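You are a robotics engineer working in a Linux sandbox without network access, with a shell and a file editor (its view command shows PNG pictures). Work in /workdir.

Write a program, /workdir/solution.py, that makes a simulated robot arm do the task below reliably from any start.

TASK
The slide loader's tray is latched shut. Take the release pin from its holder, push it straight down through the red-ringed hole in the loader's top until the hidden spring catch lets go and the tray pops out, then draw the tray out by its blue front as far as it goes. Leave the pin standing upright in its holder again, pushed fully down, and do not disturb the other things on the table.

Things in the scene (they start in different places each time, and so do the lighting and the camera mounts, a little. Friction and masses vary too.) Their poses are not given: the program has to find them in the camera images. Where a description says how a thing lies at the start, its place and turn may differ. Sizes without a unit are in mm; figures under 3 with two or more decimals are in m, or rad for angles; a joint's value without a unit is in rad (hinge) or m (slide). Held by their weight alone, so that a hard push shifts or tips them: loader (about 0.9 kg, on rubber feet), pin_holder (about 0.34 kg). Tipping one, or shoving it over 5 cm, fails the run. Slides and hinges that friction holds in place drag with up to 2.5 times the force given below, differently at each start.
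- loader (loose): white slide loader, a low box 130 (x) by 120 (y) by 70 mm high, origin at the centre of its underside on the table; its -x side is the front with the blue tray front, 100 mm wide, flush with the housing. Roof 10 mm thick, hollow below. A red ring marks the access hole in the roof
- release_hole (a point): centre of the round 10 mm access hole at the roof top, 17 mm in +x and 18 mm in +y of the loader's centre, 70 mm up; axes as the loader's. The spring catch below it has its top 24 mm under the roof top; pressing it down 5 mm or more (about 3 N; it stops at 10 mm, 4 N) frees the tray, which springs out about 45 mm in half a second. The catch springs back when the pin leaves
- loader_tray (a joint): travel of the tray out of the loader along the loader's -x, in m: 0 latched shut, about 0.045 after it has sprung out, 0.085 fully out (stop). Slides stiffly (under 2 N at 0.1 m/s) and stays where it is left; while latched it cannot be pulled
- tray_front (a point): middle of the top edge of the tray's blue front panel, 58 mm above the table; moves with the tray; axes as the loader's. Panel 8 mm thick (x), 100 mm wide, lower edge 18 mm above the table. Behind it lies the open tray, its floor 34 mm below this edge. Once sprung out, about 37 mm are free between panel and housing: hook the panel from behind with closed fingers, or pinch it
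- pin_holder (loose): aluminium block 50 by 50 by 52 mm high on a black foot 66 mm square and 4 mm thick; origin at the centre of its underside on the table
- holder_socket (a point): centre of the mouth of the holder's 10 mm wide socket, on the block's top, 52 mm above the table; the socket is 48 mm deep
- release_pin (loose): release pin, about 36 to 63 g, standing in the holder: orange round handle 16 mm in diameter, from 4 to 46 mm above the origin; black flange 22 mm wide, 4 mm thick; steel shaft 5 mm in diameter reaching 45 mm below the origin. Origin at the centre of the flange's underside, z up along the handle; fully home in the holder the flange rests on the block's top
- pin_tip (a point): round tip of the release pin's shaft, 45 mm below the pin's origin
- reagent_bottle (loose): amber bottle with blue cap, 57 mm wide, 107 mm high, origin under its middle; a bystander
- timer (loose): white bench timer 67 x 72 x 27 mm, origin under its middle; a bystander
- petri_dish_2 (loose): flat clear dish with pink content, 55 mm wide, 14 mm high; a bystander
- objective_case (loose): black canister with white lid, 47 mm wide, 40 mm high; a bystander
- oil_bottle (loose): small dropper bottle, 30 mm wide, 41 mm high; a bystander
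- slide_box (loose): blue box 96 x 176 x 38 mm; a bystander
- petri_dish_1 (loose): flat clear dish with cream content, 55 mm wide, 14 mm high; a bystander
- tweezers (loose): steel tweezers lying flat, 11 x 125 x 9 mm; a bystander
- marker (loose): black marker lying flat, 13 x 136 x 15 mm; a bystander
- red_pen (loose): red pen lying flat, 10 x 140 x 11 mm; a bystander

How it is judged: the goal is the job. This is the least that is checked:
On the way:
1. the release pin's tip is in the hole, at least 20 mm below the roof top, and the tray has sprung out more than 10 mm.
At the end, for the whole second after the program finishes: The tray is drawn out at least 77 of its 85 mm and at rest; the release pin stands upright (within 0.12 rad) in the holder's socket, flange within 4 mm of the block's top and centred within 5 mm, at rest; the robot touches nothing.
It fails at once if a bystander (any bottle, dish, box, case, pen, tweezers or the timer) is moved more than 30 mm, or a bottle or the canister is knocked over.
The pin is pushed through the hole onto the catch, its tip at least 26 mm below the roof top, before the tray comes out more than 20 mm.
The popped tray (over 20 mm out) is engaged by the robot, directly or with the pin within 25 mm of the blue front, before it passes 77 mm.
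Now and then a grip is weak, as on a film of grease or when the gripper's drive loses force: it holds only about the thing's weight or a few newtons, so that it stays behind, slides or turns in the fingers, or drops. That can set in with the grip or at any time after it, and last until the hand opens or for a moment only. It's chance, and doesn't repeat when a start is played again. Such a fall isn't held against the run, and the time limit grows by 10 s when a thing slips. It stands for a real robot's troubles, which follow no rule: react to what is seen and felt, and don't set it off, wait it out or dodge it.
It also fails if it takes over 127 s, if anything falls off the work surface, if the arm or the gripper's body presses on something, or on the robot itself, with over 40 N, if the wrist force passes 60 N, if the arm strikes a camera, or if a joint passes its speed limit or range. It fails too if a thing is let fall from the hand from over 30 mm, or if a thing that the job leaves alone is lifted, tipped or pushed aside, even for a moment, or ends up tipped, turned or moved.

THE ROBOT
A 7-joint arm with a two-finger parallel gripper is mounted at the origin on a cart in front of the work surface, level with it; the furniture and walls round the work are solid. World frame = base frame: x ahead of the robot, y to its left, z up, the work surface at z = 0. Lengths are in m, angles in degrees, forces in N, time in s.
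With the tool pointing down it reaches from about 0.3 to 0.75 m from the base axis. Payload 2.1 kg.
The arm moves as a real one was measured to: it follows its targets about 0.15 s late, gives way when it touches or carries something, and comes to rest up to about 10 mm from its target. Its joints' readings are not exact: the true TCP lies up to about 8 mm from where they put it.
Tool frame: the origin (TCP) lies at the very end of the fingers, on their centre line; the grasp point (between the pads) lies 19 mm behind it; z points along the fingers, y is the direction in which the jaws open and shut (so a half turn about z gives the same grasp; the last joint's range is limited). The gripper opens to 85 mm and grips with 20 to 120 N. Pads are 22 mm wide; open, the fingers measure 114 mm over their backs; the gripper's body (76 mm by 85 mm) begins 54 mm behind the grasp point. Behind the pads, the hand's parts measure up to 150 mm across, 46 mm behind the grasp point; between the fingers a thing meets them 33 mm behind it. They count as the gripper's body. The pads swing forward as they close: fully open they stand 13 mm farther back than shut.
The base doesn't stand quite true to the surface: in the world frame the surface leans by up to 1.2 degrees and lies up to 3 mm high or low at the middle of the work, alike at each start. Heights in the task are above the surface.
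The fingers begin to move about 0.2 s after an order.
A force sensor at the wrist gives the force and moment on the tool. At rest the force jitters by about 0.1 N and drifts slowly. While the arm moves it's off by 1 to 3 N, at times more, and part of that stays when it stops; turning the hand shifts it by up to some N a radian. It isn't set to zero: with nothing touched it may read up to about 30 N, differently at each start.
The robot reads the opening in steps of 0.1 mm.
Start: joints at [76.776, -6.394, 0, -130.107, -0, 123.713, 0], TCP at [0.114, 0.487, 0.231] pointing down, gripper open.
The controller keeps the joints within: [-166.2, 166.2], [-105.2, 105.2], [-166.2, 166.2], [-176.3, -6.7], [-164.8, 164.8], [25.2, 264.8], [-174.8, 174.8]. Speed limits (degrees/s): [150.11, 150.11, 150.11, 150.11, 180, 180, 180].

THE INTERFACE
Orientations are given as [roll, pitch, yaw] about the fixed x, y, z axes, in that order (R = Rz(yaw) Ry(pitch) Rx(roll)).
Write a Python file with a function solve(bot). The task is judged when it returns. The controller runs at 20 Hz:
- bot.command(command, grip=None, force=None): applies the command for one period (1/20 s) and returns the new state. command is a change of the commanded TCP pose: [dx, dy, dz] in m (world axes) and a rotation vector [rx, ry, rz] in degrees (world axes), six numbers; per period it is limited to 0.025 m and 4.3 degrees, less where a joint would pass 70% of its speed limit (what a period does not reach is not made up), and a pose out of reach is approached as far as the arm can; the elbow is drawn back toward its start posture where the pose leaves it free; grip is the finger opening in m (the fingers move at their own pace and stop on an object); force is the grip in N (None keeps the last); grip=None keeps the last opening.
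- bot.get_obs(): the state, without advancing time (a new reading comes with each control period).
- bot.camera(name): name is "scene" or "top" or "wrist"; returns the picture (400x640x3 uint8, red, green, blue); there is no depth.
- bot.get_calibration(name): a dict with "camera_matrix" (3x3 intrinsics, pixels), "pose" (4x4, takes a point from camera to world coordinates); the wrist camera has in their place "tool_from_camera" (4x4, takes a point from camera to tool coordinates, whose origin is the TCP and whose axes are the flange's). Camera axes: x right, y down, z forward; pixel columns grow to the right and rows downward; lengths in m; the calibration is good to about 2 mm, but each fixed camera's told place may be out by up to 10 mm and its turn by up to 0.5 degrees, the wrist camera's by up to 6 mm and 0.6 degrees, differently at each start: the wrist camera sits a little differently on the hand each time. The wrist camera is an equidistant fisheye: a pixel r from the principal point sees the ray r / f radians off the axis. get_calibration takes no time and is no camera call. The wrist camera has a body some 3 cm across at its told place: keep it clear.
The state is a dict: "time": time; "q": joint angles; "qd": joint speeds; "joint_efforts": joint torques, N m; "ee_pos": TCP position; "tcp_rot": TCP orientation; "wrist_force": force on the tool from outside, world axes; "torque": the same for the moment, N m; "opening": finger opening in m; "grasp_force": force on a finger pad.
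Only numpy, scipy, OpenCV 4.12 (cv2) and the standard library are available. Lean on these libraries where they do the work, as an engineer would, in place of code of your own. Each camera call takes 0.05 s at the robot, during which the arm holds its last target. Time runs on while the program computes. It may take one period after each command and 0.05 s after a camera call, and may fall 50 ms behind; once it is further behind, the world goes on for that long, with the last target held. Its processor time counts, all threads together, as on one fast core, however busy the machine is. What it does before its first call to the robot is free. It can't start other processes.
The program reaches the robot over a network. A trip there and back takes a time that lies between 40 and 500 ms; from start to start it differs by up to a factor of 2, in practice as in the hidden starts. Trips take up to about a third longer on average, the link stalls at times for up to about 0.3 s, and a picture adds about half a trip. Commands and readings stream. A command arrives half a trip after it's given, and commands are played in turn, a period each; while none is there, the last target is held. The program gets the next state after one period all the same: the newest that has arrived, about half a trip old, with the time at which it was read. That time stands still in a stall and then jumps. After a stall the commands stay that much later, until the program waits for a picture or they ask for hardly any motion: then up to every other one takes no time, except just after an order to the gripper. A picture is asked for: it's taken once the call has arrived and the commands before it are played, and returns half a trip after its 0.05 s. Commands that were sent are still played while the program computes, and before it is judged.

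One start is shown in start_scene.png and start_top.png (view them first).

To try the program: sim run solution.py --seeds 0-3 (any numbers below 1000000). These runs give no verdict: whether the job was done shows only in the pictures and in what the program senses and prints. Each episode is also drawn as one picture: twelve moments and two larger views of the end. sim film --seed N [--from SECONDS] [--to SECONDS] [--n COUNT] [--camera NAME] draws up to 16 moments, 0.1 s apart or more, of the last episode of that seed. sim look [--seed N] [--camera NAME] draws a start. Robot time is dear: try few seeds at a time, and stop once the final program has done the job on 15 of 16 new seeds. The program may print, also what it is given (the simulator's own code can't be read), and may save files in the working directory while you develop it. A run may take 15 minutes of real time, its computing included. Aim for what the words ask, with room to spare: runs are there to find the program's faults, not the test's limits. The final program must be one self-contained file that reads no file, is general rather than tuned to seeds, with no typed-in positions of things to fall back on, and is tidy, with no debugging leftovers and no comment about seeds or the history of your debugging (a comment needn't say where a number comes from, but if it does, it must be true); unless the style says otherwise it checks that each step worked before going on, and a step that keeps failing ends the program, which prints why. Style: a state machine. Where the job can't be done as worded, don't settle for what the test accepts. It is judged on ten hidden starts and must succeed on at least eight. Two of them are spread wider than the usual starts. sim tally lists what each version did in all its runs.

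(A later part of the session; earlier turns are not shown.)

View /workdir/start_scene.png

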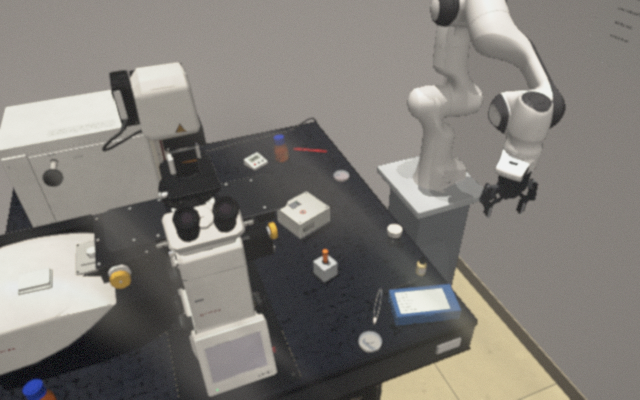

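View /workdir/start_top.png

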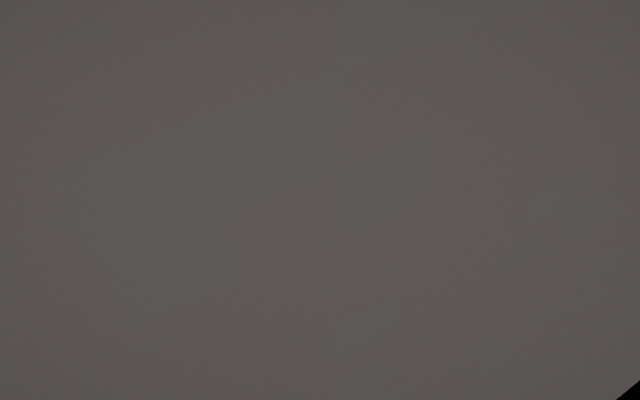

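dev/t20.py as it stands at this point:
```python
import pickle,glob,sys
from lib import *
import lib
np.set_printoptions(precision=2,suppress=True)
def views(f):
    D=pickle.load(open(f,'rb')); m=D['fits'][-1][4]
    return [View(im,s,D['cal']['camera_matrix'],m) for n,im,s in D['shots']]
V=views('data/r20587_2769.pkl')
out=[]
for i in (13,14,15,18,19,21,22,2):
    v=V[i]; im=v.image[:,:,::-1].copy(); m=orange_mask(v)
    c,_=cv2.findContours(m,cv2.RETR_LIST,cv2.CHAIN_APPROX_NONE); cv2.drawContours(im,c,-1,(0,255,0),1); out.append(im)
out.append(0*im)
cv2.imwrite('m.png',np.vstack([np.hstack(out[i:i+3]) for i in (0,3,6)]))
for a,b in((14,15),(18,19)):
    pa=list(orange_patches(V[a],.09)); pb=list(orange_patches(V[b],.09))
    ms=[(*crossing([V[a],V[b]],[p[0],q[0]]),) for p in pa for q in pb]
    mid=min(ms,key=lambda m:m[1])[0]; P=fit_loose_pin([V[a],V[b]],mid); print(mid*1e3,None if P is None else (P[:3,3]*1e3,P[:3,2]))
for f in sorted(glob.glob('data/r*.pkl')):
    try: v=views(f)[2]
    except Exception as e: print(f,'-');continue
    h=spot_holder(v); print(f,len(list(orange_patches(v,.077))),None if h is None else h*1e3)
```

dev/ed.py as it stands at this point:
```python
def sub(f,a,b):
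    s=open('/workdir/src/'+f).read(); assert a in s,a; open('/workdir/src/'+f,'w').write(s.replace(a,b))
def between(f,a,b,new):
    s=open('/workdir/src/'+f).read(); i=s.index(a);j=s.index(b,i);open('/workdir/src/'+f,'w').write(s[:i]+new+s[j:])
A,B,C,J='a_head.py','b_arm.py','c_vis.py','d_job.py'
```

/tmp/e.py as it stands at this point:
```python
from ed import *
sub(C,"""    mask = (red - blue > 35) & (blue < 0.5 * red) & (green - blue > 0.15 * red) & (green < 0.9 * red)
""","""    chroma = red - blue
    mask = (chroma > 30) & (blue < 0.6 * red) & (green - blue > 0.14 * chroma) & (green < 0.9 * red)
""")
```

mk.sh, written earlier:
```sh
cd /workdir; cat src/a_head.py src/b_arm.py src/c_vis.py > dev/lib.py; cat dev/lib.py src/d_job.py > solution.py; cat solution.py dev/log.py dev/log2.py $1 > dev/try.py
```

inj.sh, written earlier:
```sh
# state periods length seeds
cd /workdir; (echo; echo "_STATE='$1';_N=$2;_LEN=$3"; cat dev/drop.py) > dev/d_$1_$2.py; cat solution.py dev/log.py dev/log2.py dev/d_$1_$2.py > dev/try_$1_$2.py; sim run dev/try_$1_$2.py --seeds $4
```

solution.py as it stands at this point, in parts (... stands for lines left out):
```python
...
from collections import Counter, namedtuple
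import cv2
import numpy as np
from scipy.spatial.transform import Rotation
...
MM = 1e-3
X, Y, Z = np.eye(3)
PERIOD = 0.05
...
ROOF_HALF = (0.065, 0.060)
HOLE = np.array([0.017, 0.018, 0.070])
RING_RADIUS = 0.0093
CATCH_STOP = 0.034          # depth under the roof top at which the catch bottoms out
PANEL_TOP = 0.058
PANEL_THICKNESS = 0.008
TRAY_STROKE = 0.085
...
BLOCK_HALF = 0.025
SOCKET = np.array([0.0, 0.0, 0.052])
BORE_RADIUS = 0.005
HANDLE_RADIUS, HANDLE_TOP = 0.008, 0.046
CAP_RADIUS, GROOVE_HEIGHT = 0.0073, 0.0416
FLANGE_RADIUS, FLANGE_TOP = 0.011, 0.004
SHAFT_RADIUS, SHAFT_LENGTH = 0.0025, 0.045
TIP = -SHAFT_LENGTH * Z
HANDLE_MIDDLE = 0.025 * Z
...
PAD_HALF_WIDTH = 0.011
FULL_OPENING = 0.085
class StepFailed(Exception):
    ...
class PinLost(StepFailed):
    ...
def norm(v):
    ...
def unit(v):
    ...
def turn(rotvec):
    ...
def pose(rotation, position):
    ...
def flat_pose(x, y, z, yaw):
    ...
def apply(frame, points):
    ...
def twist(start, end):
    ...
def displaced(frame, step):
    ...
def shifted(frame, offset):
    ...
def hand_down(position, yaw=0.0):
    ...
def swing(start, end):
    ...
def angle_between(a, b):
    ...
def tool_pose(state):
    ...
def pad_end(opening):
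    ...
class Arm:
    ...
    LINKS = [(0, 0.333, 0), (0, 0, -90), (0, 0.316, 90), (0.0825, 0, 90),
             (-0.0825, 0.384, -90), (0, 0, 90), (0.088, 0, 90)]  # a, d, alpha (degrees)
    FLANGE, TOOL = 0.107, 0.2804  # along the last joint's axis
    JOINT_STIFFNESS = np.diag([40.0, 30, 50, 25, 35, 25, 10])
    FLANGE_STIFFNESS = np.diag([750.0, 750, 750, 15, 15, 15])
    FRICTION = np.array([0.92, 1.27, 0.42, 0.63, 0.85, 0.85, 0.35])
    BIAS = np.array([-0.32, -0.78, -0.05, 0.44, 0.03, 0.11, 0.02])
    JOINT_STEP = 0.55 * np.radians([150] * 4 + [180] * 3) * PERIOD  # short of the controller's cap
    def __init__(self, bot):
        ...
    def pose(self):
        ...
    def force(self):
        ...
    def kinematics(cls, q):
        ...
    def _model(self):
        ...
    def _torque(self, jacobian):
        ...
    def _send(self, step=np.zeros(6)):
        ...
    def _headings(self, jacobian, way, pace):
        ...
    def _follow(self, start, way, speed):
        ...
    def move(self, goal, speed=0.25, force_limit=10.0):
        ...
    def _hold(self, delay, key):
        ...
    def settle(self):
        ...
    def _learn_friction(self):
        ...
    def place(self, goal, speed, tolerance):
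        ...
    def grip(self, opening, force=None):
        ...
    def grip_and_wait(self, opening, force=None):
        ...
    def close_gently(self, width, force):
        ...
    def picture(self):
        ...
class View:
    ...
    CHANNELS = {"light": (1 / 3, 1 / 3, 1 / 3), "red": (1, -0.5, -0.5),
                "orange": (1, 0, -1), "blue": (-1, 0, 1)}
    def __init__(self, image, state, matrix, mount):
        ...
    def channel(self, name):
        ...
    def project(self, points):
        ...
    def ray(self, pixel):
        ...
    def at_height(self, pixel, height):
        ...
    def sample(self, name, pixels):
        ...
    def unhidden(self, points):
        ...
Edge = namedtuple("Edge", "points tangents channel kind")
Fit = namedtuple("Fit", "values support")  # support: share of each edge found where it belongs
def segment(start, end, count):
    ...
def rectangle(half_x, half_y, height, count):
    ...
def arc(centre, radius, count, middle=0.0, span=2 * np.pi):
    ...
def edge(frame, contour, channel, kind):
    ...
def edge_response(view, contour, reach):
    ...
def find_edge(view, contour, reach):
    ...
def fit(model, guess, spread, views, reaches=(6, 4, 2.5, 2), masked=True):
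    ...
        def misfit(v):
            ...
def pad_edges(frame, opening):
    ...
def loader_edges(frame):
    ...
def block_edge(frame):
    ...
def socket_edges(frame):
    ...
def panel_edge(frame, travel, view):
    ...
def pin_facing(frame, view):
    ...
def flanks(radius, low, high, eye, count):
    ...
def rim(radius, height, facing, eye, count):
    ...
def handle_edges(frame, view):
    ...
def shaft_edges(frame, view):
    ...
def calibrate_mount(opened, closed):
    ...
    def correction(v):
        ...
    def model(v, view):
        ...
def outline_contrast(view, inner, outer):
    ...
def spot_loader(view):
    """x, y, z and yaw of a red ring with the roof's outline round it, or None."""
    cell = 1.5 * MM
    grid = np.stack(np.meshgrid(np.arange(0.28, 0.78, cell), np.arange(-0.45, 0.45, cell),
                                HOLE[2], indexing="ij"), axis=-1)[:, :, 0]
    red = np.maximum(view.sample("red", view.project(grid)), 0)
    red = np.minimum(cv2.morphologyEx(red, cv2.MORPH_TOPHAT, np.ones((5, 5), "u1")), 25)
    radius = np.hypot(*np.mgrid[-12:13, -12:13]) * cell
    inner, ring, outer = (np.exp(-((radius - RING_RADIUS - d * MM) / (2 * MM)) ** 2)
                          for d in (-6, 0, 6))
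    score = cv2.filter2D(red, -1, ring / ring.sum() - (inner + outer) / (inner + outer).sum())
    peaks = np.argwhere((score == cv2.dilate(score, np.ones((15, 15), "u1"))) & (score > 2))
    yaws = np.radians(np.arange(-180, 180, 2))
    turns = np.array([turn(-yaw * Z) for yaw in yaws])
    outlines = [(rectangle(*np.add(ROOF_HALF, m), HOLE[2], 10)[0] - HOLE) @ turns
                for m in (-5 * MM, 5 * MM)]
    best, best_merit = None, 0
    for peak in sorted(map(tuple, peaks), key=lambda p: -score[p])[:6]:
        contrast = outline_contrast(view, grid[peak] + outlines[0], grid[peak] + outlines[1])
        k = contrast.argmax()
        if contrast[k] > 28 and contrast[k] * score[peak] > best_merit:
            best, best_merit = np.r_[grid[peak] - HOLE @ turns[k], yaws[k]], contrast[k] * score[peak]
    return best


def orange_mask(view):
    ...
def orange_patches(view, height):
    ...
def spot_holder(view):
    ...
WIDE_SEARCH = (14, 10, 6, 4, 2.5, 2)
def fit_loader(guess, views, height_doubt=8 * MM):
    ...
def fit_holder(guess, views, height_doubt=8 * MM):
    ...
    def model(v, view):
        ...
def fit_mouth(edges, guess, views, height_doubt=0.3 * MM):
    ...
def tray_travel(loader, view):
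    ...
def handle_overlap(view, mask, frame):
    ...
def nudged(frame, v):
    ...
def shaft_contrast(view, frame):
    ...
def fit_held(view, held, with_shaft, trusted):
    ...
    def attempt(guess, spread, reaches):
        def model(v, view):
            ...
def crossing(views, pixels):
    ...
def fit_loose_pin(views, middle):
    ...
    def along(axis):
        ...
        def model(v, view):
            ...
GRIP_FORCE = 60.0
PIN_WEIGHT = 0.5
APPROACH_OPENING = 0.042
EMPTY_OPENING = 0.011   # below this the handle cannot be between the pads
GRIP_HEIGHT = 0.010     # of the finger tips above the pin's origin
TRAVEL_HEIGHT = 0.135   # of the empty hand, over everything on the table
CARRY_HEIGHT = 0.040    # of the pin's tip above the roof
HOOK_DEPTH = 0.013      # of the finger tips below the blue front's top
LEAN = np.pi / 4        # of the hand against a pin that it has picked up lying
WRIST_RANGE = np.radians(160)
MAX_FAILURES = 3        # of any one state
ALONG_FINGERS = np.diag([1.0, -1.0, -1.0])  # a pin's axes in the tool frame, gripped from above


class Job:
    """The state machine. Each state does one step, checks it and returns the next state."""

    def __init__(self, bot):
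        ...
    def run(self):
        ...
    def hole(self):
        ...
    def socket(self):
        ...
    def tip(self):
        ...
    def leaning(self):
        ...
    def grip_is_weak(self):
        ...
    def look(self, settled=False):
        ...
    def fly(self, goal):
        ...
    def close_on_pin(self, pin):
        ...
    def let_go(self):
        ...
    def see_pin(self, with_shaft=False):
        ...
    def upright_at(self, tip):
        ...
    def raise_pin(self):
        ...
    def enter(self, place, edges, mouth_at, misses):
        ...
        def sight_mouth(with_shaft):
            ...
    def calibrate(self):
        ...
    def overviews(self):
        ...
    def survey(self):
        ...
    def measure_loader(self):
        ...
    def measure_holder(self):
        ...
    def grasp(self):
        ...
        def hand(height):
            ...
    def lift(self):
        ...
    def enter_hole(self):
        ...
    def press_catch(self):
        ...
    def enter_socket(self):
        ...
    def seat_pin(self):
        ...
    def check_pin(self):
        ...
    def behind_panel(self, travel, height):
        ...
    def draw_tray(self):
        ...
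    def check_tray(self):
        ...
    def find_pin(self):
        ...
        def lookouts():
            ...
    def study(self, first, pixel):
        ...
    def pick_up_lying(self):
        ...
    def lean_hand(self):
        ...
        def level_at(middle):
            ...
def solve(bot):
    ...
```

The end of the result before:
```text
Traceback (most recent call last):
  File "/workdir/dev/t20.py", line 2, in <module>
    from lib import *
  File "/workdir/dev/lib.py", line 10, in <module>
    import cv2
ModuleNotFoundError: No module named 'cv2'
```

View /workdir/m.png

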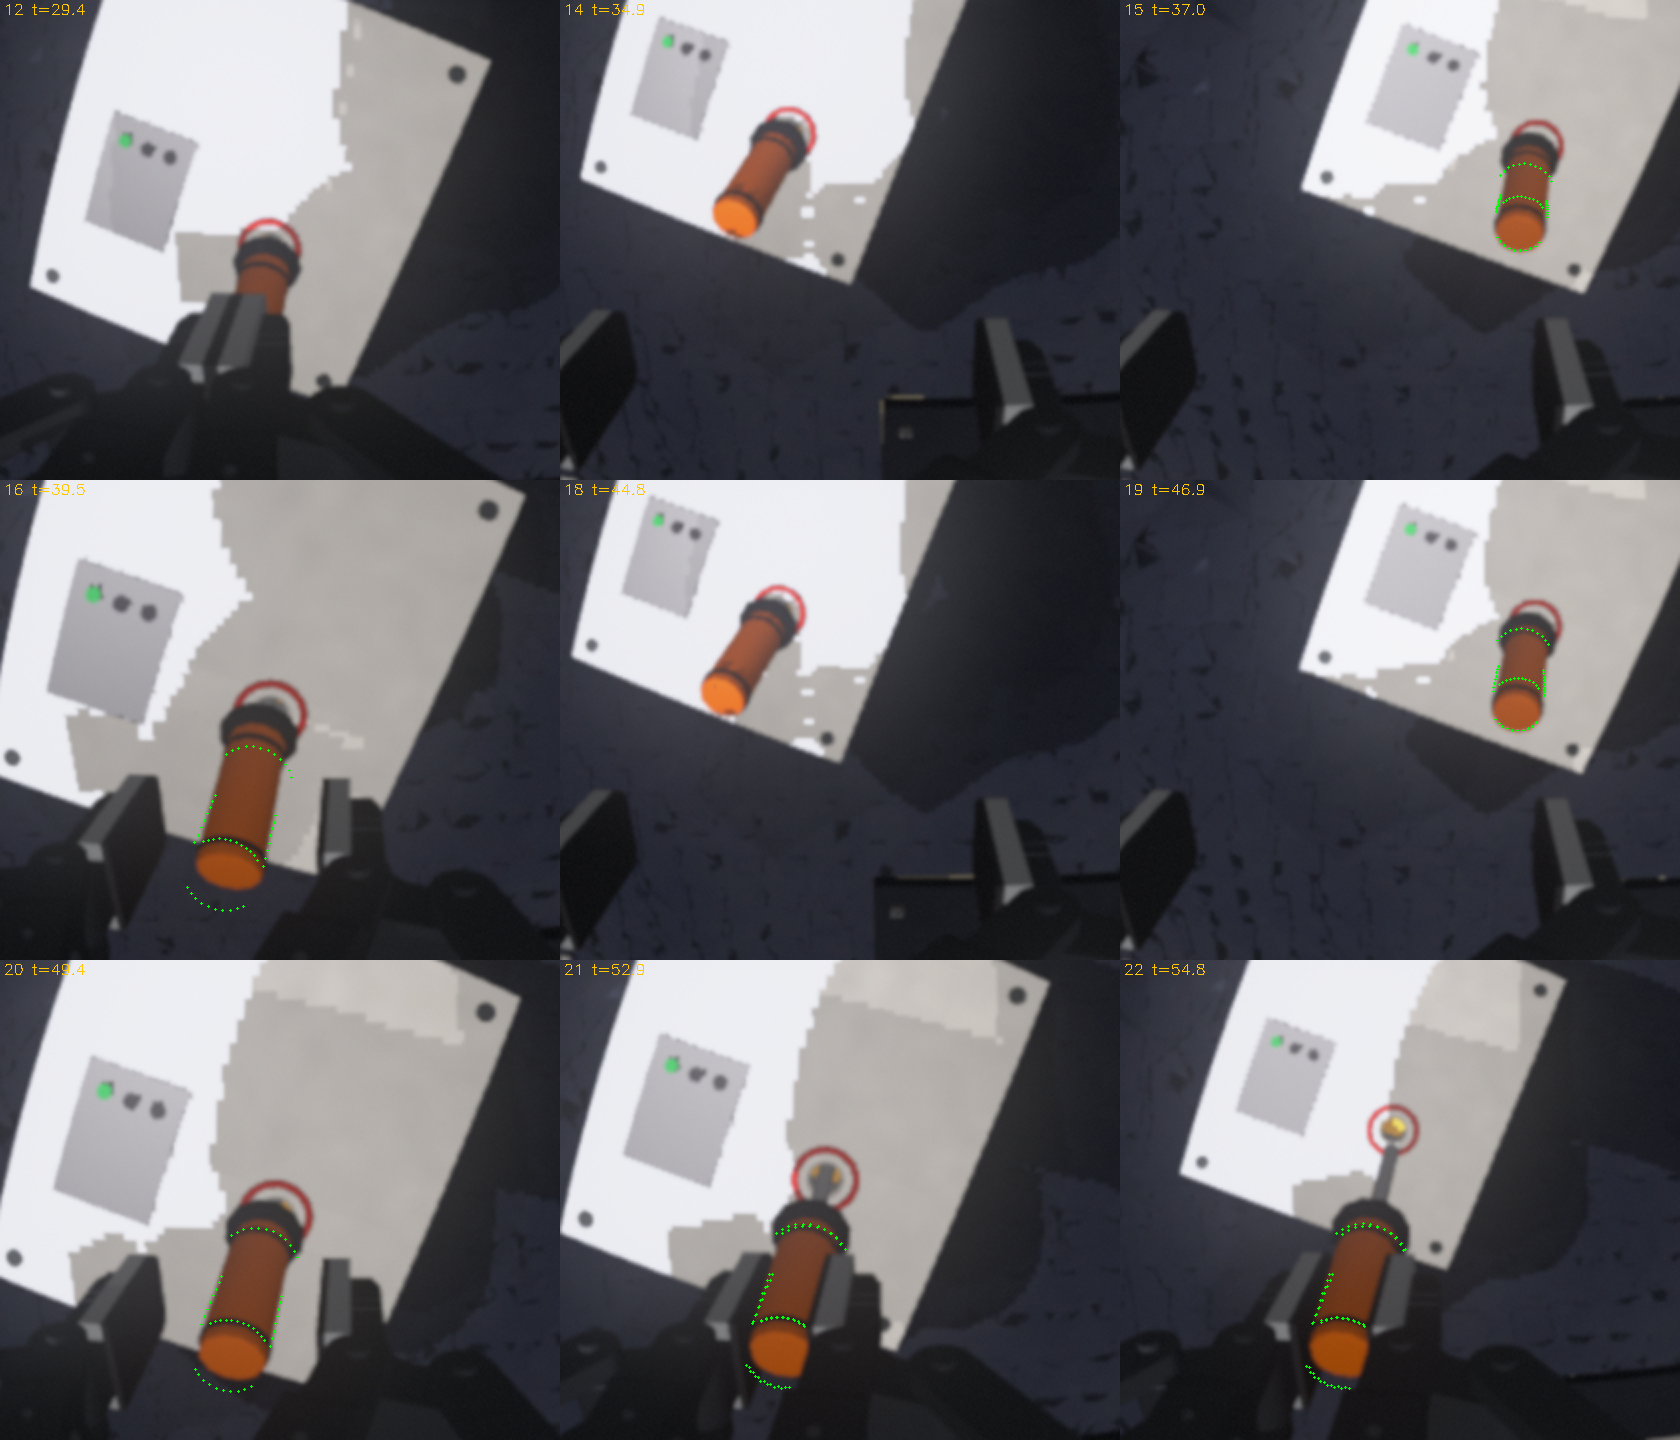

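```bash
cd /workdir && python3 dev/t20.py
```

View /workdir/m.png

```text
[604.27 -86.63 104.01] (array([595.94, -82.55,  74.97]), array([ 0.32, -0.15,  0.94]))
[604.39 -86.87 104.2 ] (array([595.91, -82.54,  74.59]), array([ 0.32, -0.16,  0.93]))
data/r17193_1663.pkl 2 [ 541.66 -347.36    0.      0.  ]
data/r17933_1901.pkl 2 [ 382.76  197.65    0.   -628.32]
data/r17954_1899.pkl 2 [ 503.29 -257.31    0.   -628.32]
data/r17980_1897.pkl 1 [ 515.14 -404.1     0.   -314.16]
data/r18325_2081.pkl 2 [494.98 324.83   0.   471.24]
data/r18502_2078.pkl 2 [ 408.86 -410.76    0.    471.24]
data/r18508_2080.pkl 2 [ 460.56  142.97    0.   -157.08]
data/r18539_2077.pkl 2 [ 537.97 -424.35    0.    314.16]
data/r18720_2222.pkl 2 [ 460.56  142.97    0.   -157.08]
data/r18732_2224.pkl 2 [ 503.29 -257.31    0.   -628.32]
data/r18741_2221.pkl 1 [ 515.14 -404.1     0.   -314.16]
data/r18943_2326.pkl 2 [ 405.23  162.45    0.   -471.24]
data/r18949_2325.pkl 1 [486.29 330.73   0.   628.32]
data/r19284_2425.pkl 1 [486.29 330.73   0.   628.32]
data/r19335_2428.pkl 2 [ 405.23  162.45    0.   -471.24]
data/r20057_2602.pkl 1 [ 534.48 -274.37    0.   -471.24]
data/r20086_2606.pkl 2 [ 406.46  163.22    0.   -471.24]
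data/r20090_2604.pkl 1 [ 583.48 -374.96    0.   -628.32]
data/r20229_2609.pkl 1 [489.19 331.42   0.   628.32]
data/r20587_2769.pkl 2 [ 428.34  197.38    0.   -314.16]
data/r20605_2772.pkl 1 [556.46 362.25   0.   157.08]
data/r20642_2778.pkl 2 [482.34 176.86   0.   157.08]
data/r20667_2773.pkl 1 [ 502.46 -296.8     0.    314.16]
```

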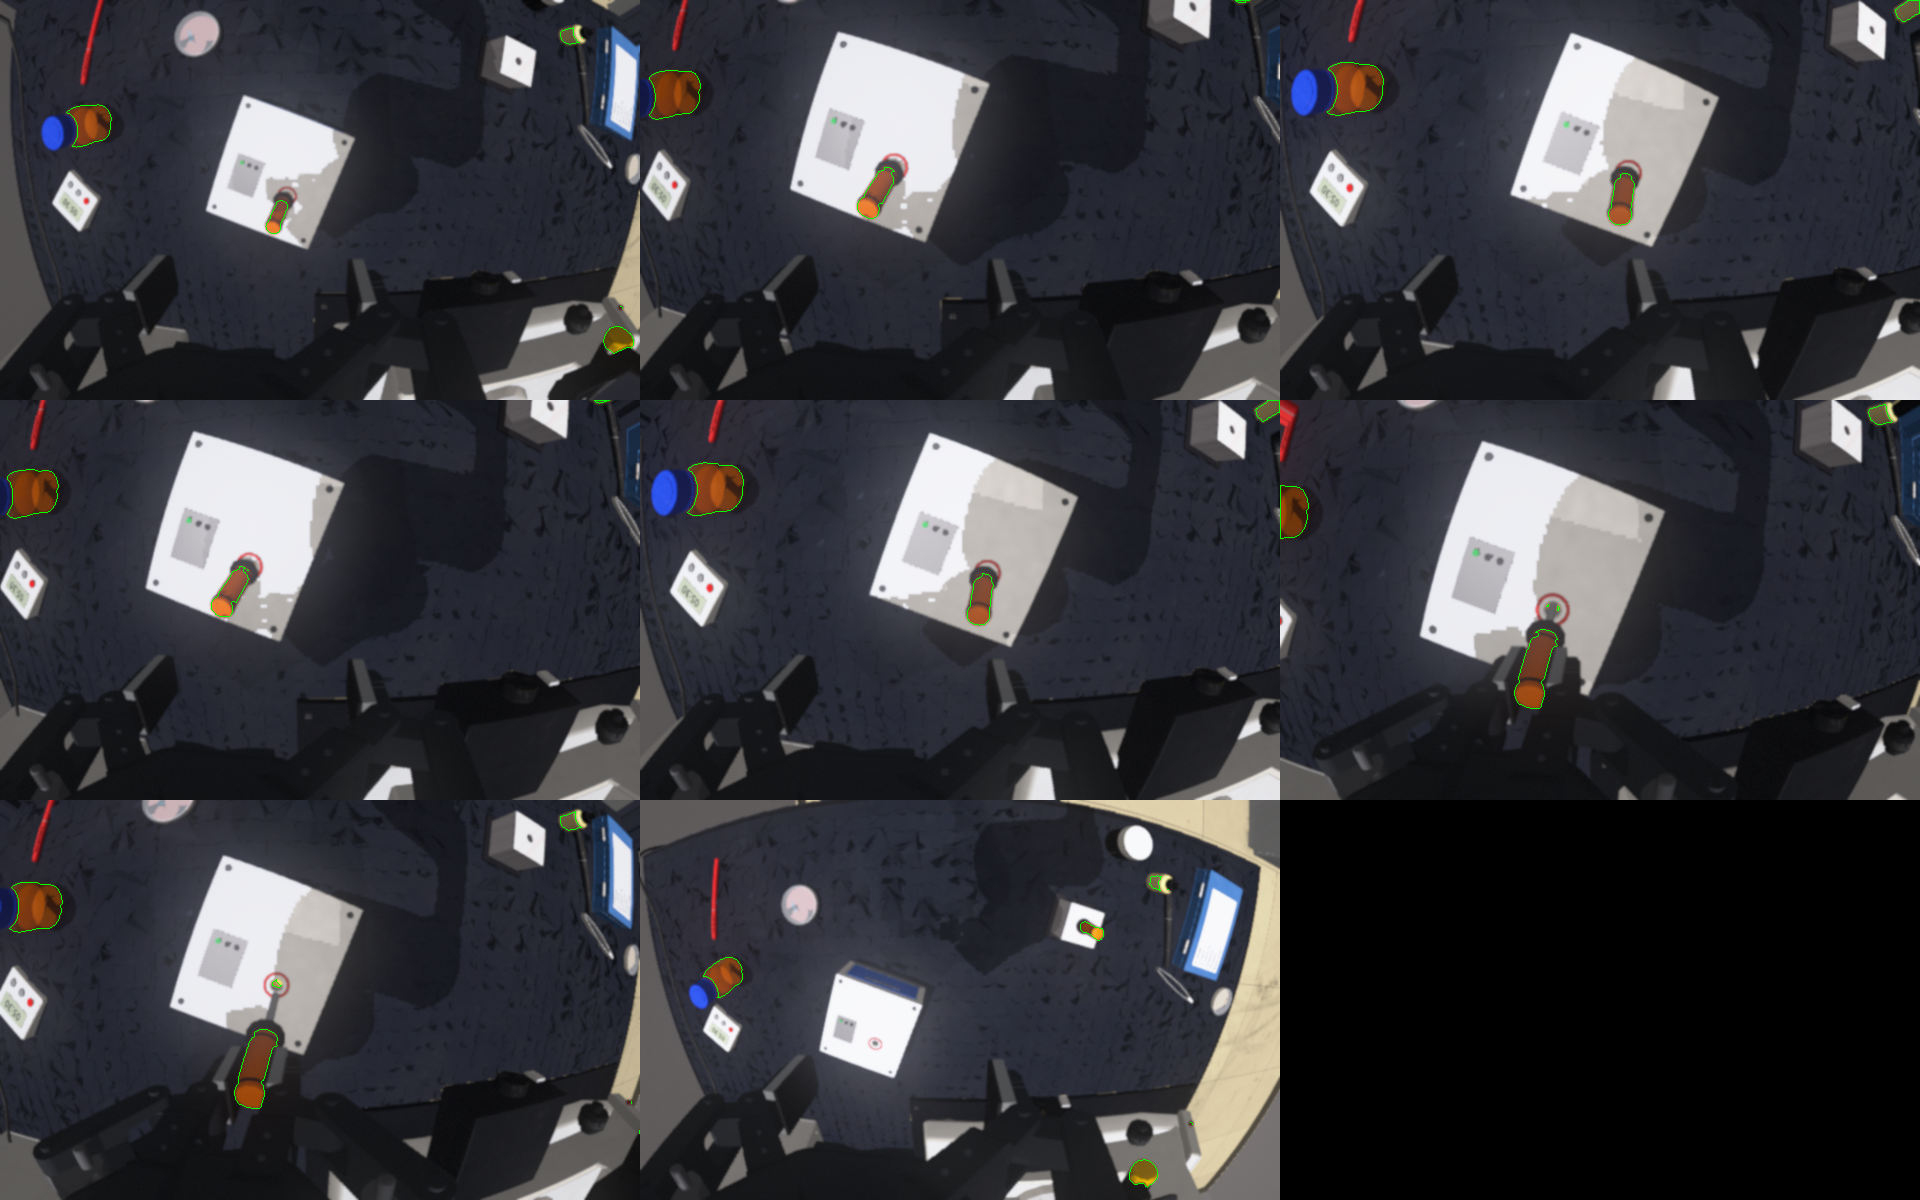

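```bash
cd /workdir && (sh inj.sh enter_hole 62 8 15 > /tmp/a.txt 2>&1; cat /tmp/a.txt)
```

```text
seed 15: ran (85.08 s, 0.25 s of it while the program computed)
  peaks (forces smoothed over 0.04 s; joint_speed as a share of its limit): {'wrist_N': 9.14, 'joint_speed': 0.42}
  printed:
    [0.0-2.3] calibrate #1 
    [2.3-5.7] survey #2 
    [5.7-11.3] measure_loader #4 L[ 570.23  -91.36    3.58 -380.86]
    [11.3-16.3] measure_holder #6 H[ 422.66  200.32    0.81 -200.34]
    [16.3-19.5] grasp #7  tip-in-tool[-0.6   0.   54.44]
    [19.5-21.9] lift #8  tip-in-tool[-0.24  0.89 53.64]
       INJECTED DROP 26.2333
    [21.9-29.6] enter_hole #12 L[ 569.54  -89.89    3.61 -380.81] tip-in-tool[ 0.23  0.79 53.39] rel[ 1.65 -1.52 -6.1 ] F[-0.42 -0.03  4.87]
    enter_hole: the pin has dropped out of the fingers
    [29.6-37.1] find_pin #15  pin[595.84 -82.49  74.87] [ 0.31 -0.16  0.94]
    [37.1-43.1] grasp #16  tip-in-tool[-0.45  0.   54.92]
    [43.1-45.3] lift #17  tip-in-tool[-1.15  0.77 54.66]
    [45.3-53.4] enter_hole #21 L[ 569.48  -89.79    3.68 -381.69] tip-in-tool[-1.43  0.75 54.83] rel[  2.3   -0.43 -10.74] F[-0.04  0.18  0.16]
    [53.4-55.5] press_catch #22  tip-in-tool[-1.47  0.82 54.77] rel[  0.41  -0.02 -33.74] F[-0.33  0.34  3.4 ]
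    [55.5-57.5] lift #23  tip-in-tool[-1.39  0.77 54.84]
    [57.5-66.0] enter_socket #27 H[ 421.23  200.92    0.94 -209.92] tip-in-tool[-1.38  0.87 54.77] rel[ -0.15  -0.21 -10.29] F[-0.1   0.09  0.17]
    [66.0-69.7] seat_pin #28 
    [69.7-71.1] check_pin #29 H[ 421.89  200.17    0.98 -204.53] off[ 1.17 -0.65  0.  ]
    [71.1-79.3] draw_tray #30 
    The tray is 85 mm out.
    [79.3-83.5] check_tray #31 L[ 569.92  -92.29    3.75 -384.74]
    Done: the tray is out and the pin is back in its holder.
    saved r21132_3041
seed 15 drawn, picture: /workdir/pics/film_28_15.png
1 run
```

```bash
cd /workdir && awk 'length>100{print FILENAME":"FNR": "length": "$0}' src/*; python3 - <<'E'
import ast,re,collections
s=open('solution.py').read(); t=ast.parse(s)
names=set()
for n in ast.walk(t):
    if isinstance(n,(ast.FunctionDef,ast.ClassDef)): names.add(n.name)
    if isinstance(n,ast.Name) and isinstance(n.ctx,ast.Store): names.add(n.id)
    if isinstance(n,ast.Attribute) and isinstance(n.ctx,ast.Store): names.add(n.attr)
    if isinstance(n,ast.arg): names.add(n.arg)
print([n for n in names if len(re.findall(r'\b'+n+r'\b',s))<2])
print(len(re.findall(r'\n\n\n\n',s)))
E
grep -n -B3 -- '# -----' solution.py
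```

```text
src/b_arm.py:139: 102:         self.target = displaced(self.target, jacobian @ np.linalg.solve(stiffness, possible - spring))
src/c_vis.py:50: 103:         in_gap = (abs(near[:, 1]) < self.opening / 2 - MM) & (abs(far[:, 1]) < self.opening / 2 + MM) \
src/c_vis.py:133: 101:                 bleed = {"above": 1, "below": -1}.get(contour.kind, 0) * (contour.channel == "light")
src/c_vis.py:143: 101:         slope = np.array([misfit(values + 1e-3 * step) - error for step in np.diag(spread)]).T / 1e-3
src/c_vis.py:287: 102:             best, best_merit = np.r_[grid[peak] - HOLE @ turns[k], yaws[k]], contrast[k] * score[peak]
src/c_vis.py:419: 103:             trials = [nudged(guess, np.array([0, 0, 0, skew, 0])) for skew in np.arange(-15, 16) / 100]
[]
0
50-    """The pin is not, or not firmly, in the hand."""
51-
52-
53:# ---------------------------------------------------------------- geometry
--
116-    return -0.0065 - 0.0127 * (opening / FULL_OPENING) ** 2
117-
118-
119:# ---------------------------------------------------------------- arm
--
299-        return image
300-
301-
302:# ---------------------------------------------------------------- pictures and edge fitting
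--
454-    return Fit(values[:-1], support.reshape(len(views), -1)[-1])
455-
456-
457:# ---------------------------------------------------------------- shapes
--
532-            edge(frame @ end, arc(0, SHAFT_RADIUS, 5, 0, 1.6), "light", "either")]
533-
534-
535:# ---------------------------------------------------------------- finding things
--
758-    return max(results, key=lambda r: r[0])[1] if results else None
759-
760-
761:# ---------------------------------------------------------------- the job
```

```bash
cd /workdir && cat > /tmp/e.py <<'E'
import sys; sys.path.insert(0,'dev')
from ed import *
sub(B,"""        self.target = displaced(self.target, jacobian @ np.linalg.solve(stiffness, possible - spring))
""","""        mismatch = jacobian @ np.linalg.solve(stiffness, possible - spring)
        self.target = displaced(self.target, mismatch)
""")
sub(C,"""        in_gap = (abs(near[:, 1]) < self.opening / 2 - MM) & (abs(far[:, 1]) < self.opening / 2 + MM) \\
            & (near[:, 2] > -0.070)
""","""        half = self.opening / 2
        in_gap = (abs(near[:, 1]) < half - MM) & (abs(far[:, 1]) < half + MM) & (near[:, 2] > -0.07)
""")
sub(C,"""                bleed = {"above": 1, "below": -1}.get(contour.kind, 0) * (contour.channel == "light")
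""","""                sign = {"above": 1, "below": -1}.get(contour.kind, 0)
                bleed = sign if contour.channel == "light" else 0
""")
sub(C,"""        slope = np.array([misfit(values + 1e-3 * step) - error for step in np.diag(spread)]).T / 1e-3
""","""        slope = np.array([misfit(values + 1e-3 * d) - error for d in np.diag(spread)]).T / 1e-3
""")
sub(C,"""        if contrast[k] > 28 and contrast[k] * score[peak] > best_merit:
            best, best_merit = np.r_[grid[peak] - HOLE @ turns[k], yaws[k]], contrast[k] * score[peak]
""","""        merit = contrast[k] * score[peak]
        if contrast[k] > 28 and merit > best_merit:
            best, best_merit = np.r_[grid[peak] - HOLE @ turns[k], yaws[k]], merit
""")
sub(C,"""            trials = [nudged(guess, np.array([0, 0, 0, skew, 0])) for skew in np.arange(-15, 16) / 100]
""","""            trials = [nudged(guess, np.array([0, 0, 0, skew, 0]))
                      for skew in np.linspace(-0.15, 0.15, 31)]
""")
sub(J,"MAX_FAILURES = 3 ","MAX_FAILURES = 4 ")
E
python3 /tmp/e.py; sh mk.sh; awk 'length>100' solution.py; sim run solution.py --seeds 100-103
```

```text
seed 100: ran (54.12 s, 0.05 s of it while the program computed)
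  peaks (forces smoothed over 0.04 s; joint_speed as a share of its limit): {'wrist_N': 9.34, 'joint_speed': 0.35}
  printed:
    The tray is 84 mm out.
    Done: the tray is out and the pin is back in its holder.
seed 101: ran (51.94 s, 0.05 s of it while the program computed)
  peaks (forces smoothed over 0.04 s; joint_speed as a share of its limit): {'wrist_N': 5.49, 'joint_speed': 0.42}
  printed:
    The tray is 85 mm out.
    Done: the tray is out and the pin is back in its holder.
seed 102: ran (50.37 s, 0.06 s of it while the program computed)
  peaks (forces smoothed over 0.04 s; joint_speed as a share of its limit): {'wrist_N': 5.34, 'joint_speed': 0.46}
  printed:
    The tray is 85 mm out.
    Done: the tray is out and the pin is back in its holder.
seed 103: ran (59.89 s)
  peaks (forces smoothed over 0.04 s; joint_speed as a share of its limit): {'wrist_N': 7.87, 'joint_speed': 0.43}
  printed:
    The tray is 85 mm out.
    Done: the tray is out and the pin is back in its holder.
seed 100 drawn, picture: /workdir/pics/film_32_100.png
seed 101 drawn, picture: /workdir/pics/film_32_101.png
seed 102 drawn, picture: /workdir/pics/film_32_102.png
seed 103 drawn, picture: /workdir/pics/film_32_103.png
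4 run
```

View /workdir/pics/film_32_100.png

View /workdir/pics/film_32_103.png

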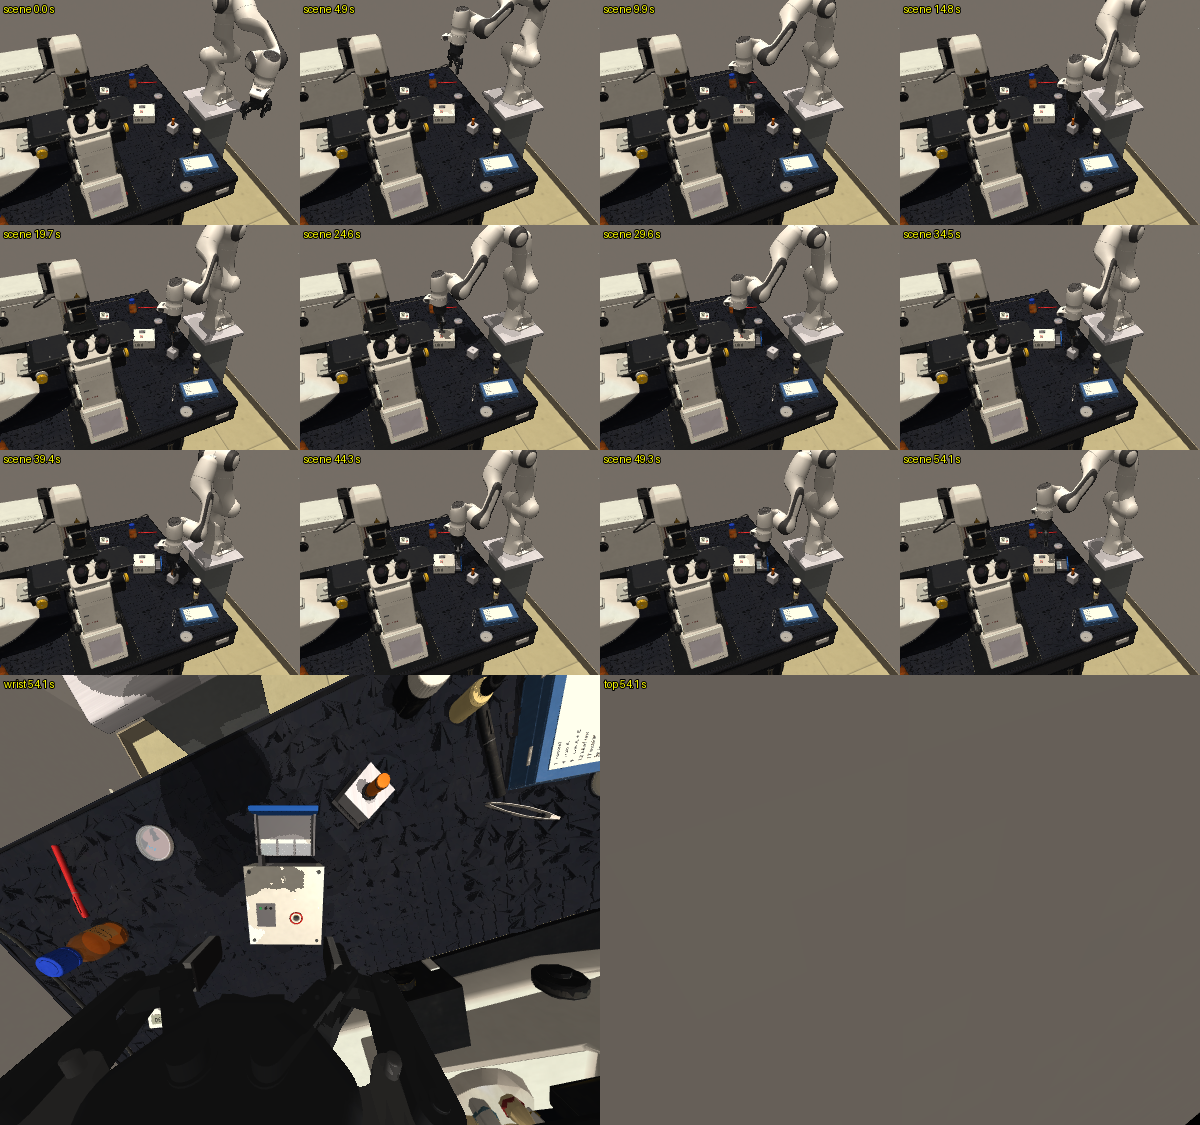

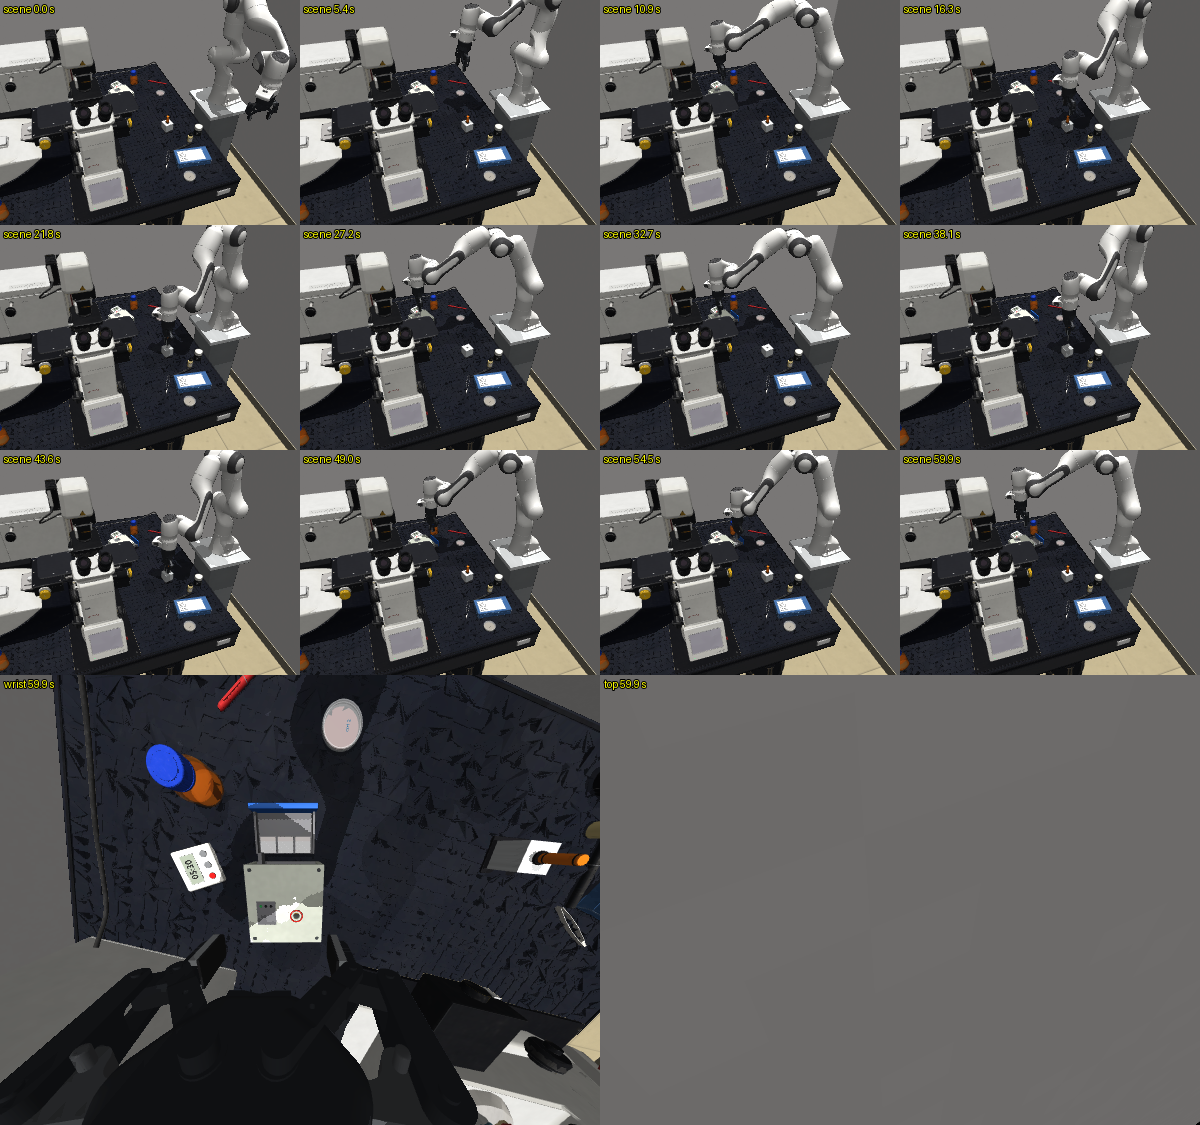

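```bash
cd /workdir && sim run solution.py --seeds 104-107
```

```text
seed 104: ran (51.78 s, 0.07 s of it while the program computed)
  peaks (forces smoothed over 0.04 s; joint_speed as a share of its limit): {'wrist_N': 7.0, 'joint_speed': 0.4}
  printed:
    The grip feels weak; gripping again.
    The tray is 85 mm out.
    Done: the tray is out and the pin is back in its holder.
seed 105: ran (55.43 s, 0.07 s of it while the program computed)
  peaks (forces smoothed over 0.04 s; joint_speed as a share of its limit): {'wrist_N': 5.81, 'joint_speed': 0.5}
  printed:
    The tray is 86 mm out.
    Done: the tray is out and the pin is back in its holder.
seed 106: ran (62.11 s, 0.2 s of it while the program computed)
  peaks (forces smoothed over 0.04 s; joint_speed as a share of its limit): {'wrist_N': 8.96, 'joint_speed': 0.45}
  printed:
    The tray is 85 mm out.
    Done: the tray is out and the pin is back in its holder.
seed 107: ran (58.35 s, 0.1 s of it while the program computed)
  peaks (forces smoothed over 0.04 s; joint_speed as a share of its limit): {'wrist_N': 5.82, 'joint_speed': 0.41}
  printed:
    The tray is 86 mm out.
    Done: the tray is out and the pin is back in its holder.
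seed 104 drawn, picture: /workdir/pics/film_36_104.png
seed 105 drawn, picture: /workdir/pics/film_36_105.png
seed 106 drawn, picture: /workdir/pics/film_36_106.png
seed 107 drawn, picture: /workdir/pics/film_36_107.png
4 run
```

```bash
cd /workdir && sim run solution.py --seeds 108-111
```

```text
seed 108: ran (61.17 s, 0.11 s of it while the program computed)
  peaks (forces smoothed over 0.04 s; joint_speed as a share of its limit): {'wrist_N': 5.08, 'joint_speed': 0.42}
  printed:
    The grip feels weak; gripping again.
    The tray is 86 mm out.
    Done: the tray is out and the pin is back in its holder.
seed 109: ran (55.54 s, 0.12 s of it while the program computed)
  peaks (forces smoothed over 0.04 s; joint_speed as a share of its limit): {'wrist_N': 6.7, 'joint_speed': 0.45}
  printed:
    The tray is 85 mm out.
    Done: the tray is out and the pin is back in its holder.
seed 110: ran (57.43 s, 0.05 s of it while the program computed)
  peaks (forces smoothed over 0.04 s; joint_speed as a share of its limit): {'wrist_N': 8.77, 'joint_speed': 0.38}
  printed:
    The tray is 85 mm out.
    Done: the tray is out and the pin is back in its holder.
seed 111: ran (53.81 s, 0.2 s of it while the program computed)
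  peaks (forces smoothed over 0.04 s; joint_speed as a share of its limit): {'wrist_N': 9.13, 'joint_speed': 0.31}
  printed:
    The tray is 84 mm out.
    Done: the tray is out and the pin is back in its holder.
seed 108 drawn, picture: /workdir/pics/film_40_108.png
seed 109 drawn, picture: /workdir/pics/film_40_109.png
seed 110 drawn, picture: /workdir/pics/film_40_110.png
seed 111 drawn, picture: /workdir/pics/film_40_111.png
4 run
```

```bash
cd /workdir && sim run solution.py --seeds 112-115; sim tally | tail -3; python3 - <<'E'
import cv2,glob,numpy as np
fs=sorted([f for f in glob.glob('pics/film_*_1??.png')],key=lambda f:int(f[:-4].split('_')[-1]))
o=[]
for f in fs:
    im=cv2.resize(cv2.imread(f)[675:,:600],(480,360),interpolation=cv2.INTER_AREA); cv2.putText(im,f[-7:-4],(5,350),0,.8,(0,255,0),2); o.append(im)
cv2.imwrite('m.png',np.vstack([np.hstack(o[i:i+4]) for i in range(0,16,4)]))
E
```

View /workdir/m.png

```text
seed 112: ran (51.95 s)
  peaks (forces smoothed over 0.04 s; joint_speed as a share of its limit): {'wrist_N': 7.57, 'joint_speed': 0.41}
  printed:
    The tray is 85 mm out.
    Done: the tray is out and the pin is back in its holder.
seed 113: ran (54.81 s)
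  peaks (forces smoothed over 0.04 s; joint_speed as a share of its limit): {'wrist_N': 5.75, 'joint_speed': 0.48}
  printed:
    The tray is 86 mm out.
    Done: the tray is out and the pin is back in its holder.
seed 114: ran (62.63 s, 0.05 s of it while the program computed)
  peaks (forces smoothed over 0.04 s; joint_speed as a share of its limit): {'wrist_N': 7.21, 'joint_speed': 0.4}
  printed:
    The tray is 85 mm out.
    Done: the tray is out and the pin is back in its holder.
seed 115: ran (56.47 s, 0.1 s of it while the program computed)
  peaks (forces smoothed over 0.04 s; joint_speed as a share of its limit): {'wrist_N': 5.92, 'joint_speed': 0.34}
  printed:
    The tray is 86 mm out.
    Done: the tray is out and the pin is back in its holder.
seed 112 drawn, picture: /workdir/pics/film_44_112.png
seed 113 drawn, picture: /workdir/pics/film_44_113.png
seed 114 drawn, picture: /workdir/pics/film_44_114.png
seed 115 drawn, picture: /workdir/pics/film_44_115.png
4 run
version 15, dev/try_enter_socket_28.py: 1 runs, on seeds 16; peak wrist force 8 N, highest fall 91 mm, largest shift of a thing to be left alone 1 mm
version 16, dev/try_enter_hole_62.py: 1 runs, on seeds 15; peak wrist force 9 N, highest fall 20 mm, largest shift of a thing to be left alone 0 mm
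version 17, solution.py as it stands: 16 runs, on seeds 100-115; peak wrist force 9 N, highest fall 0 mm, largest shift of a thing to be left alone 0 mm
```

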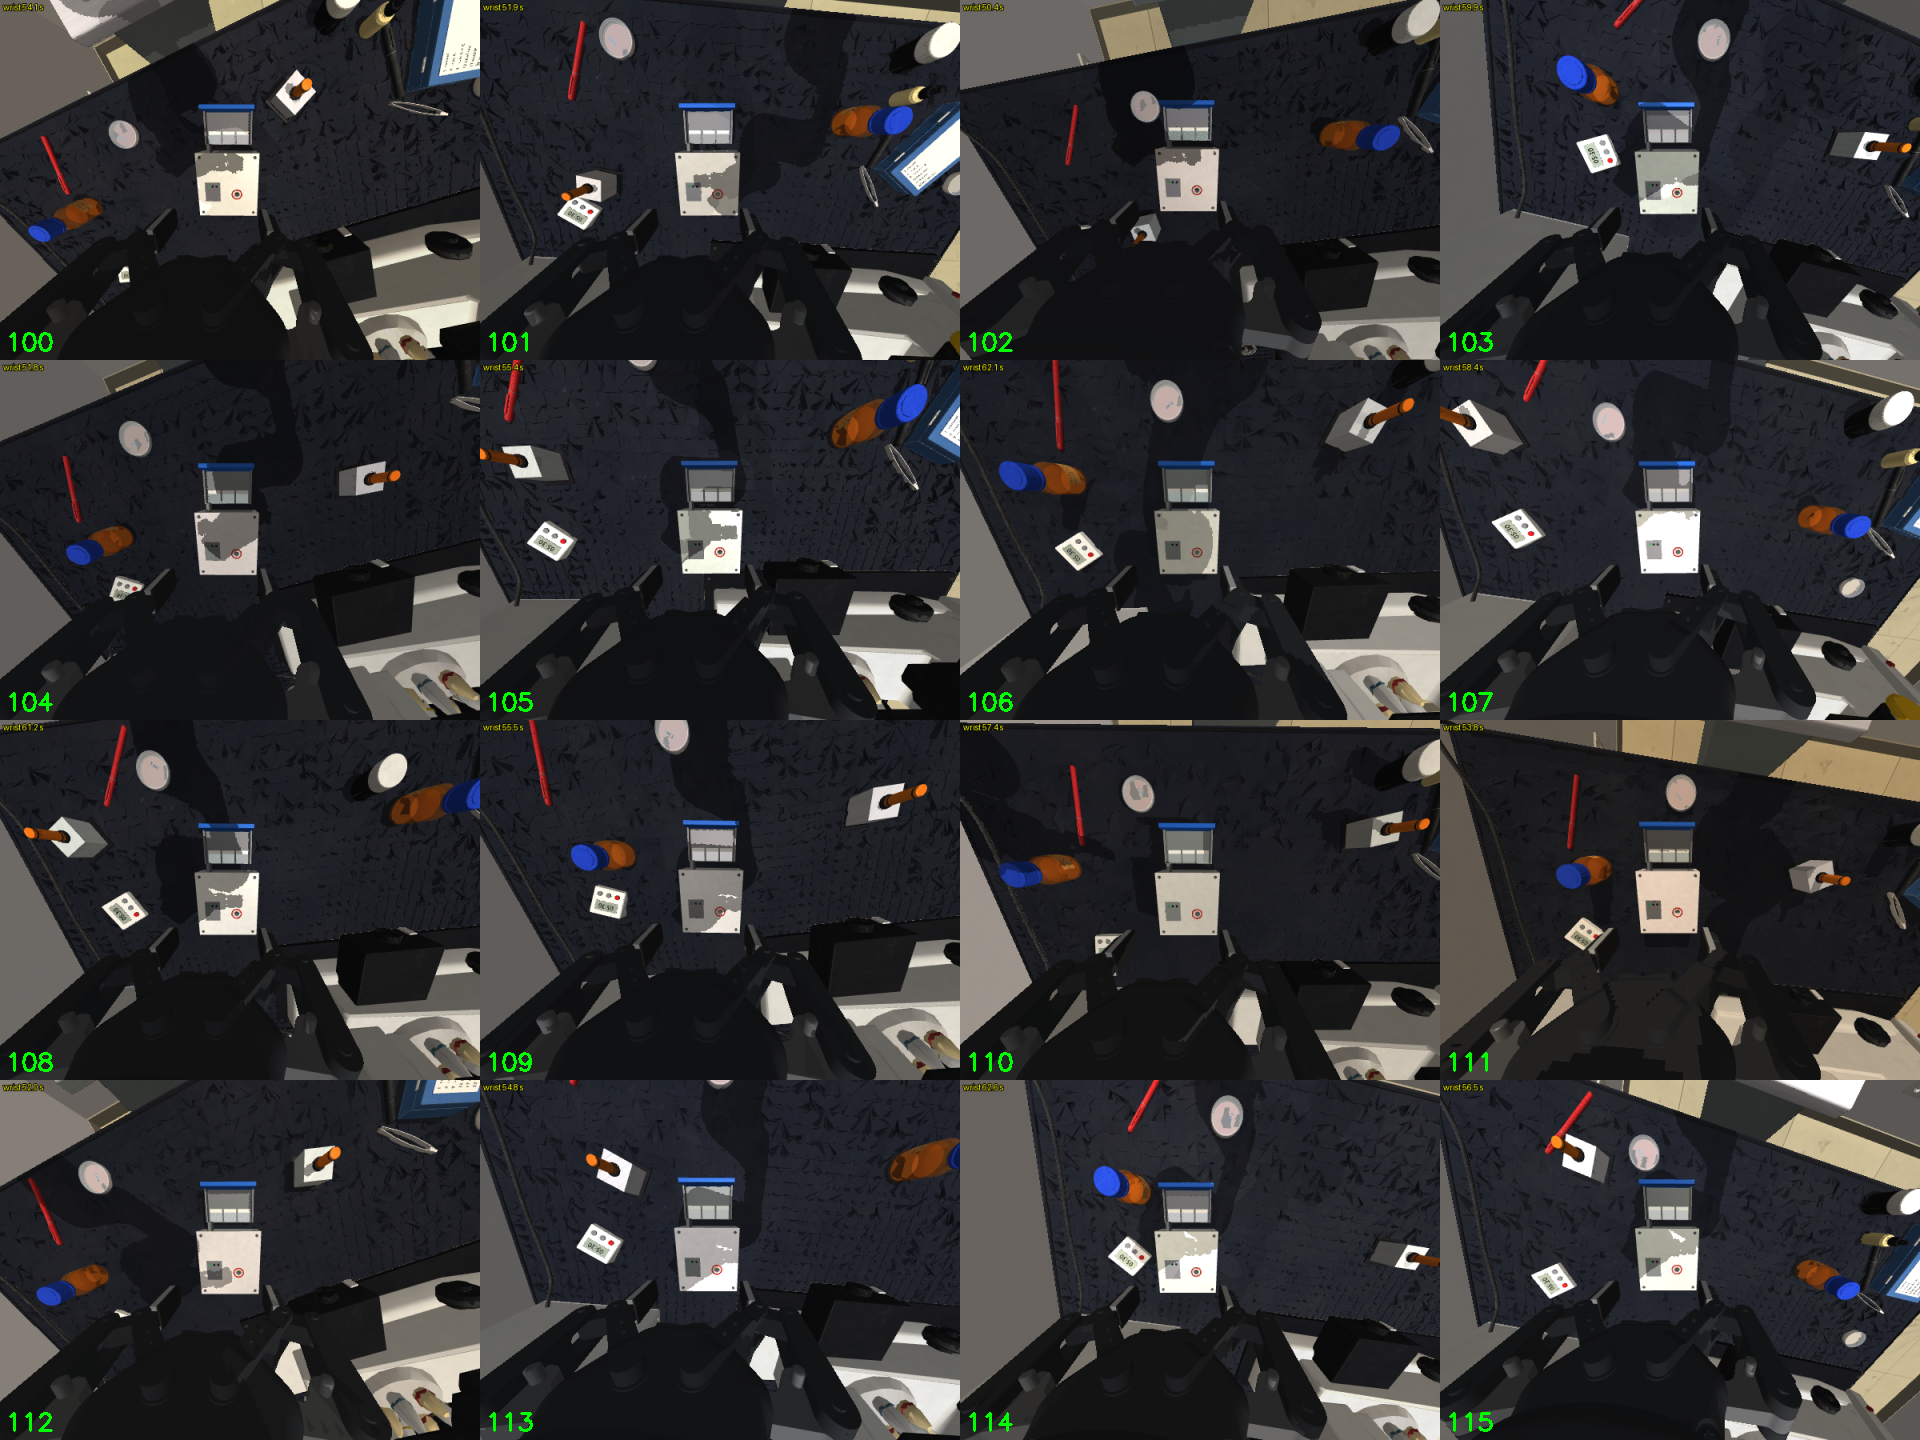

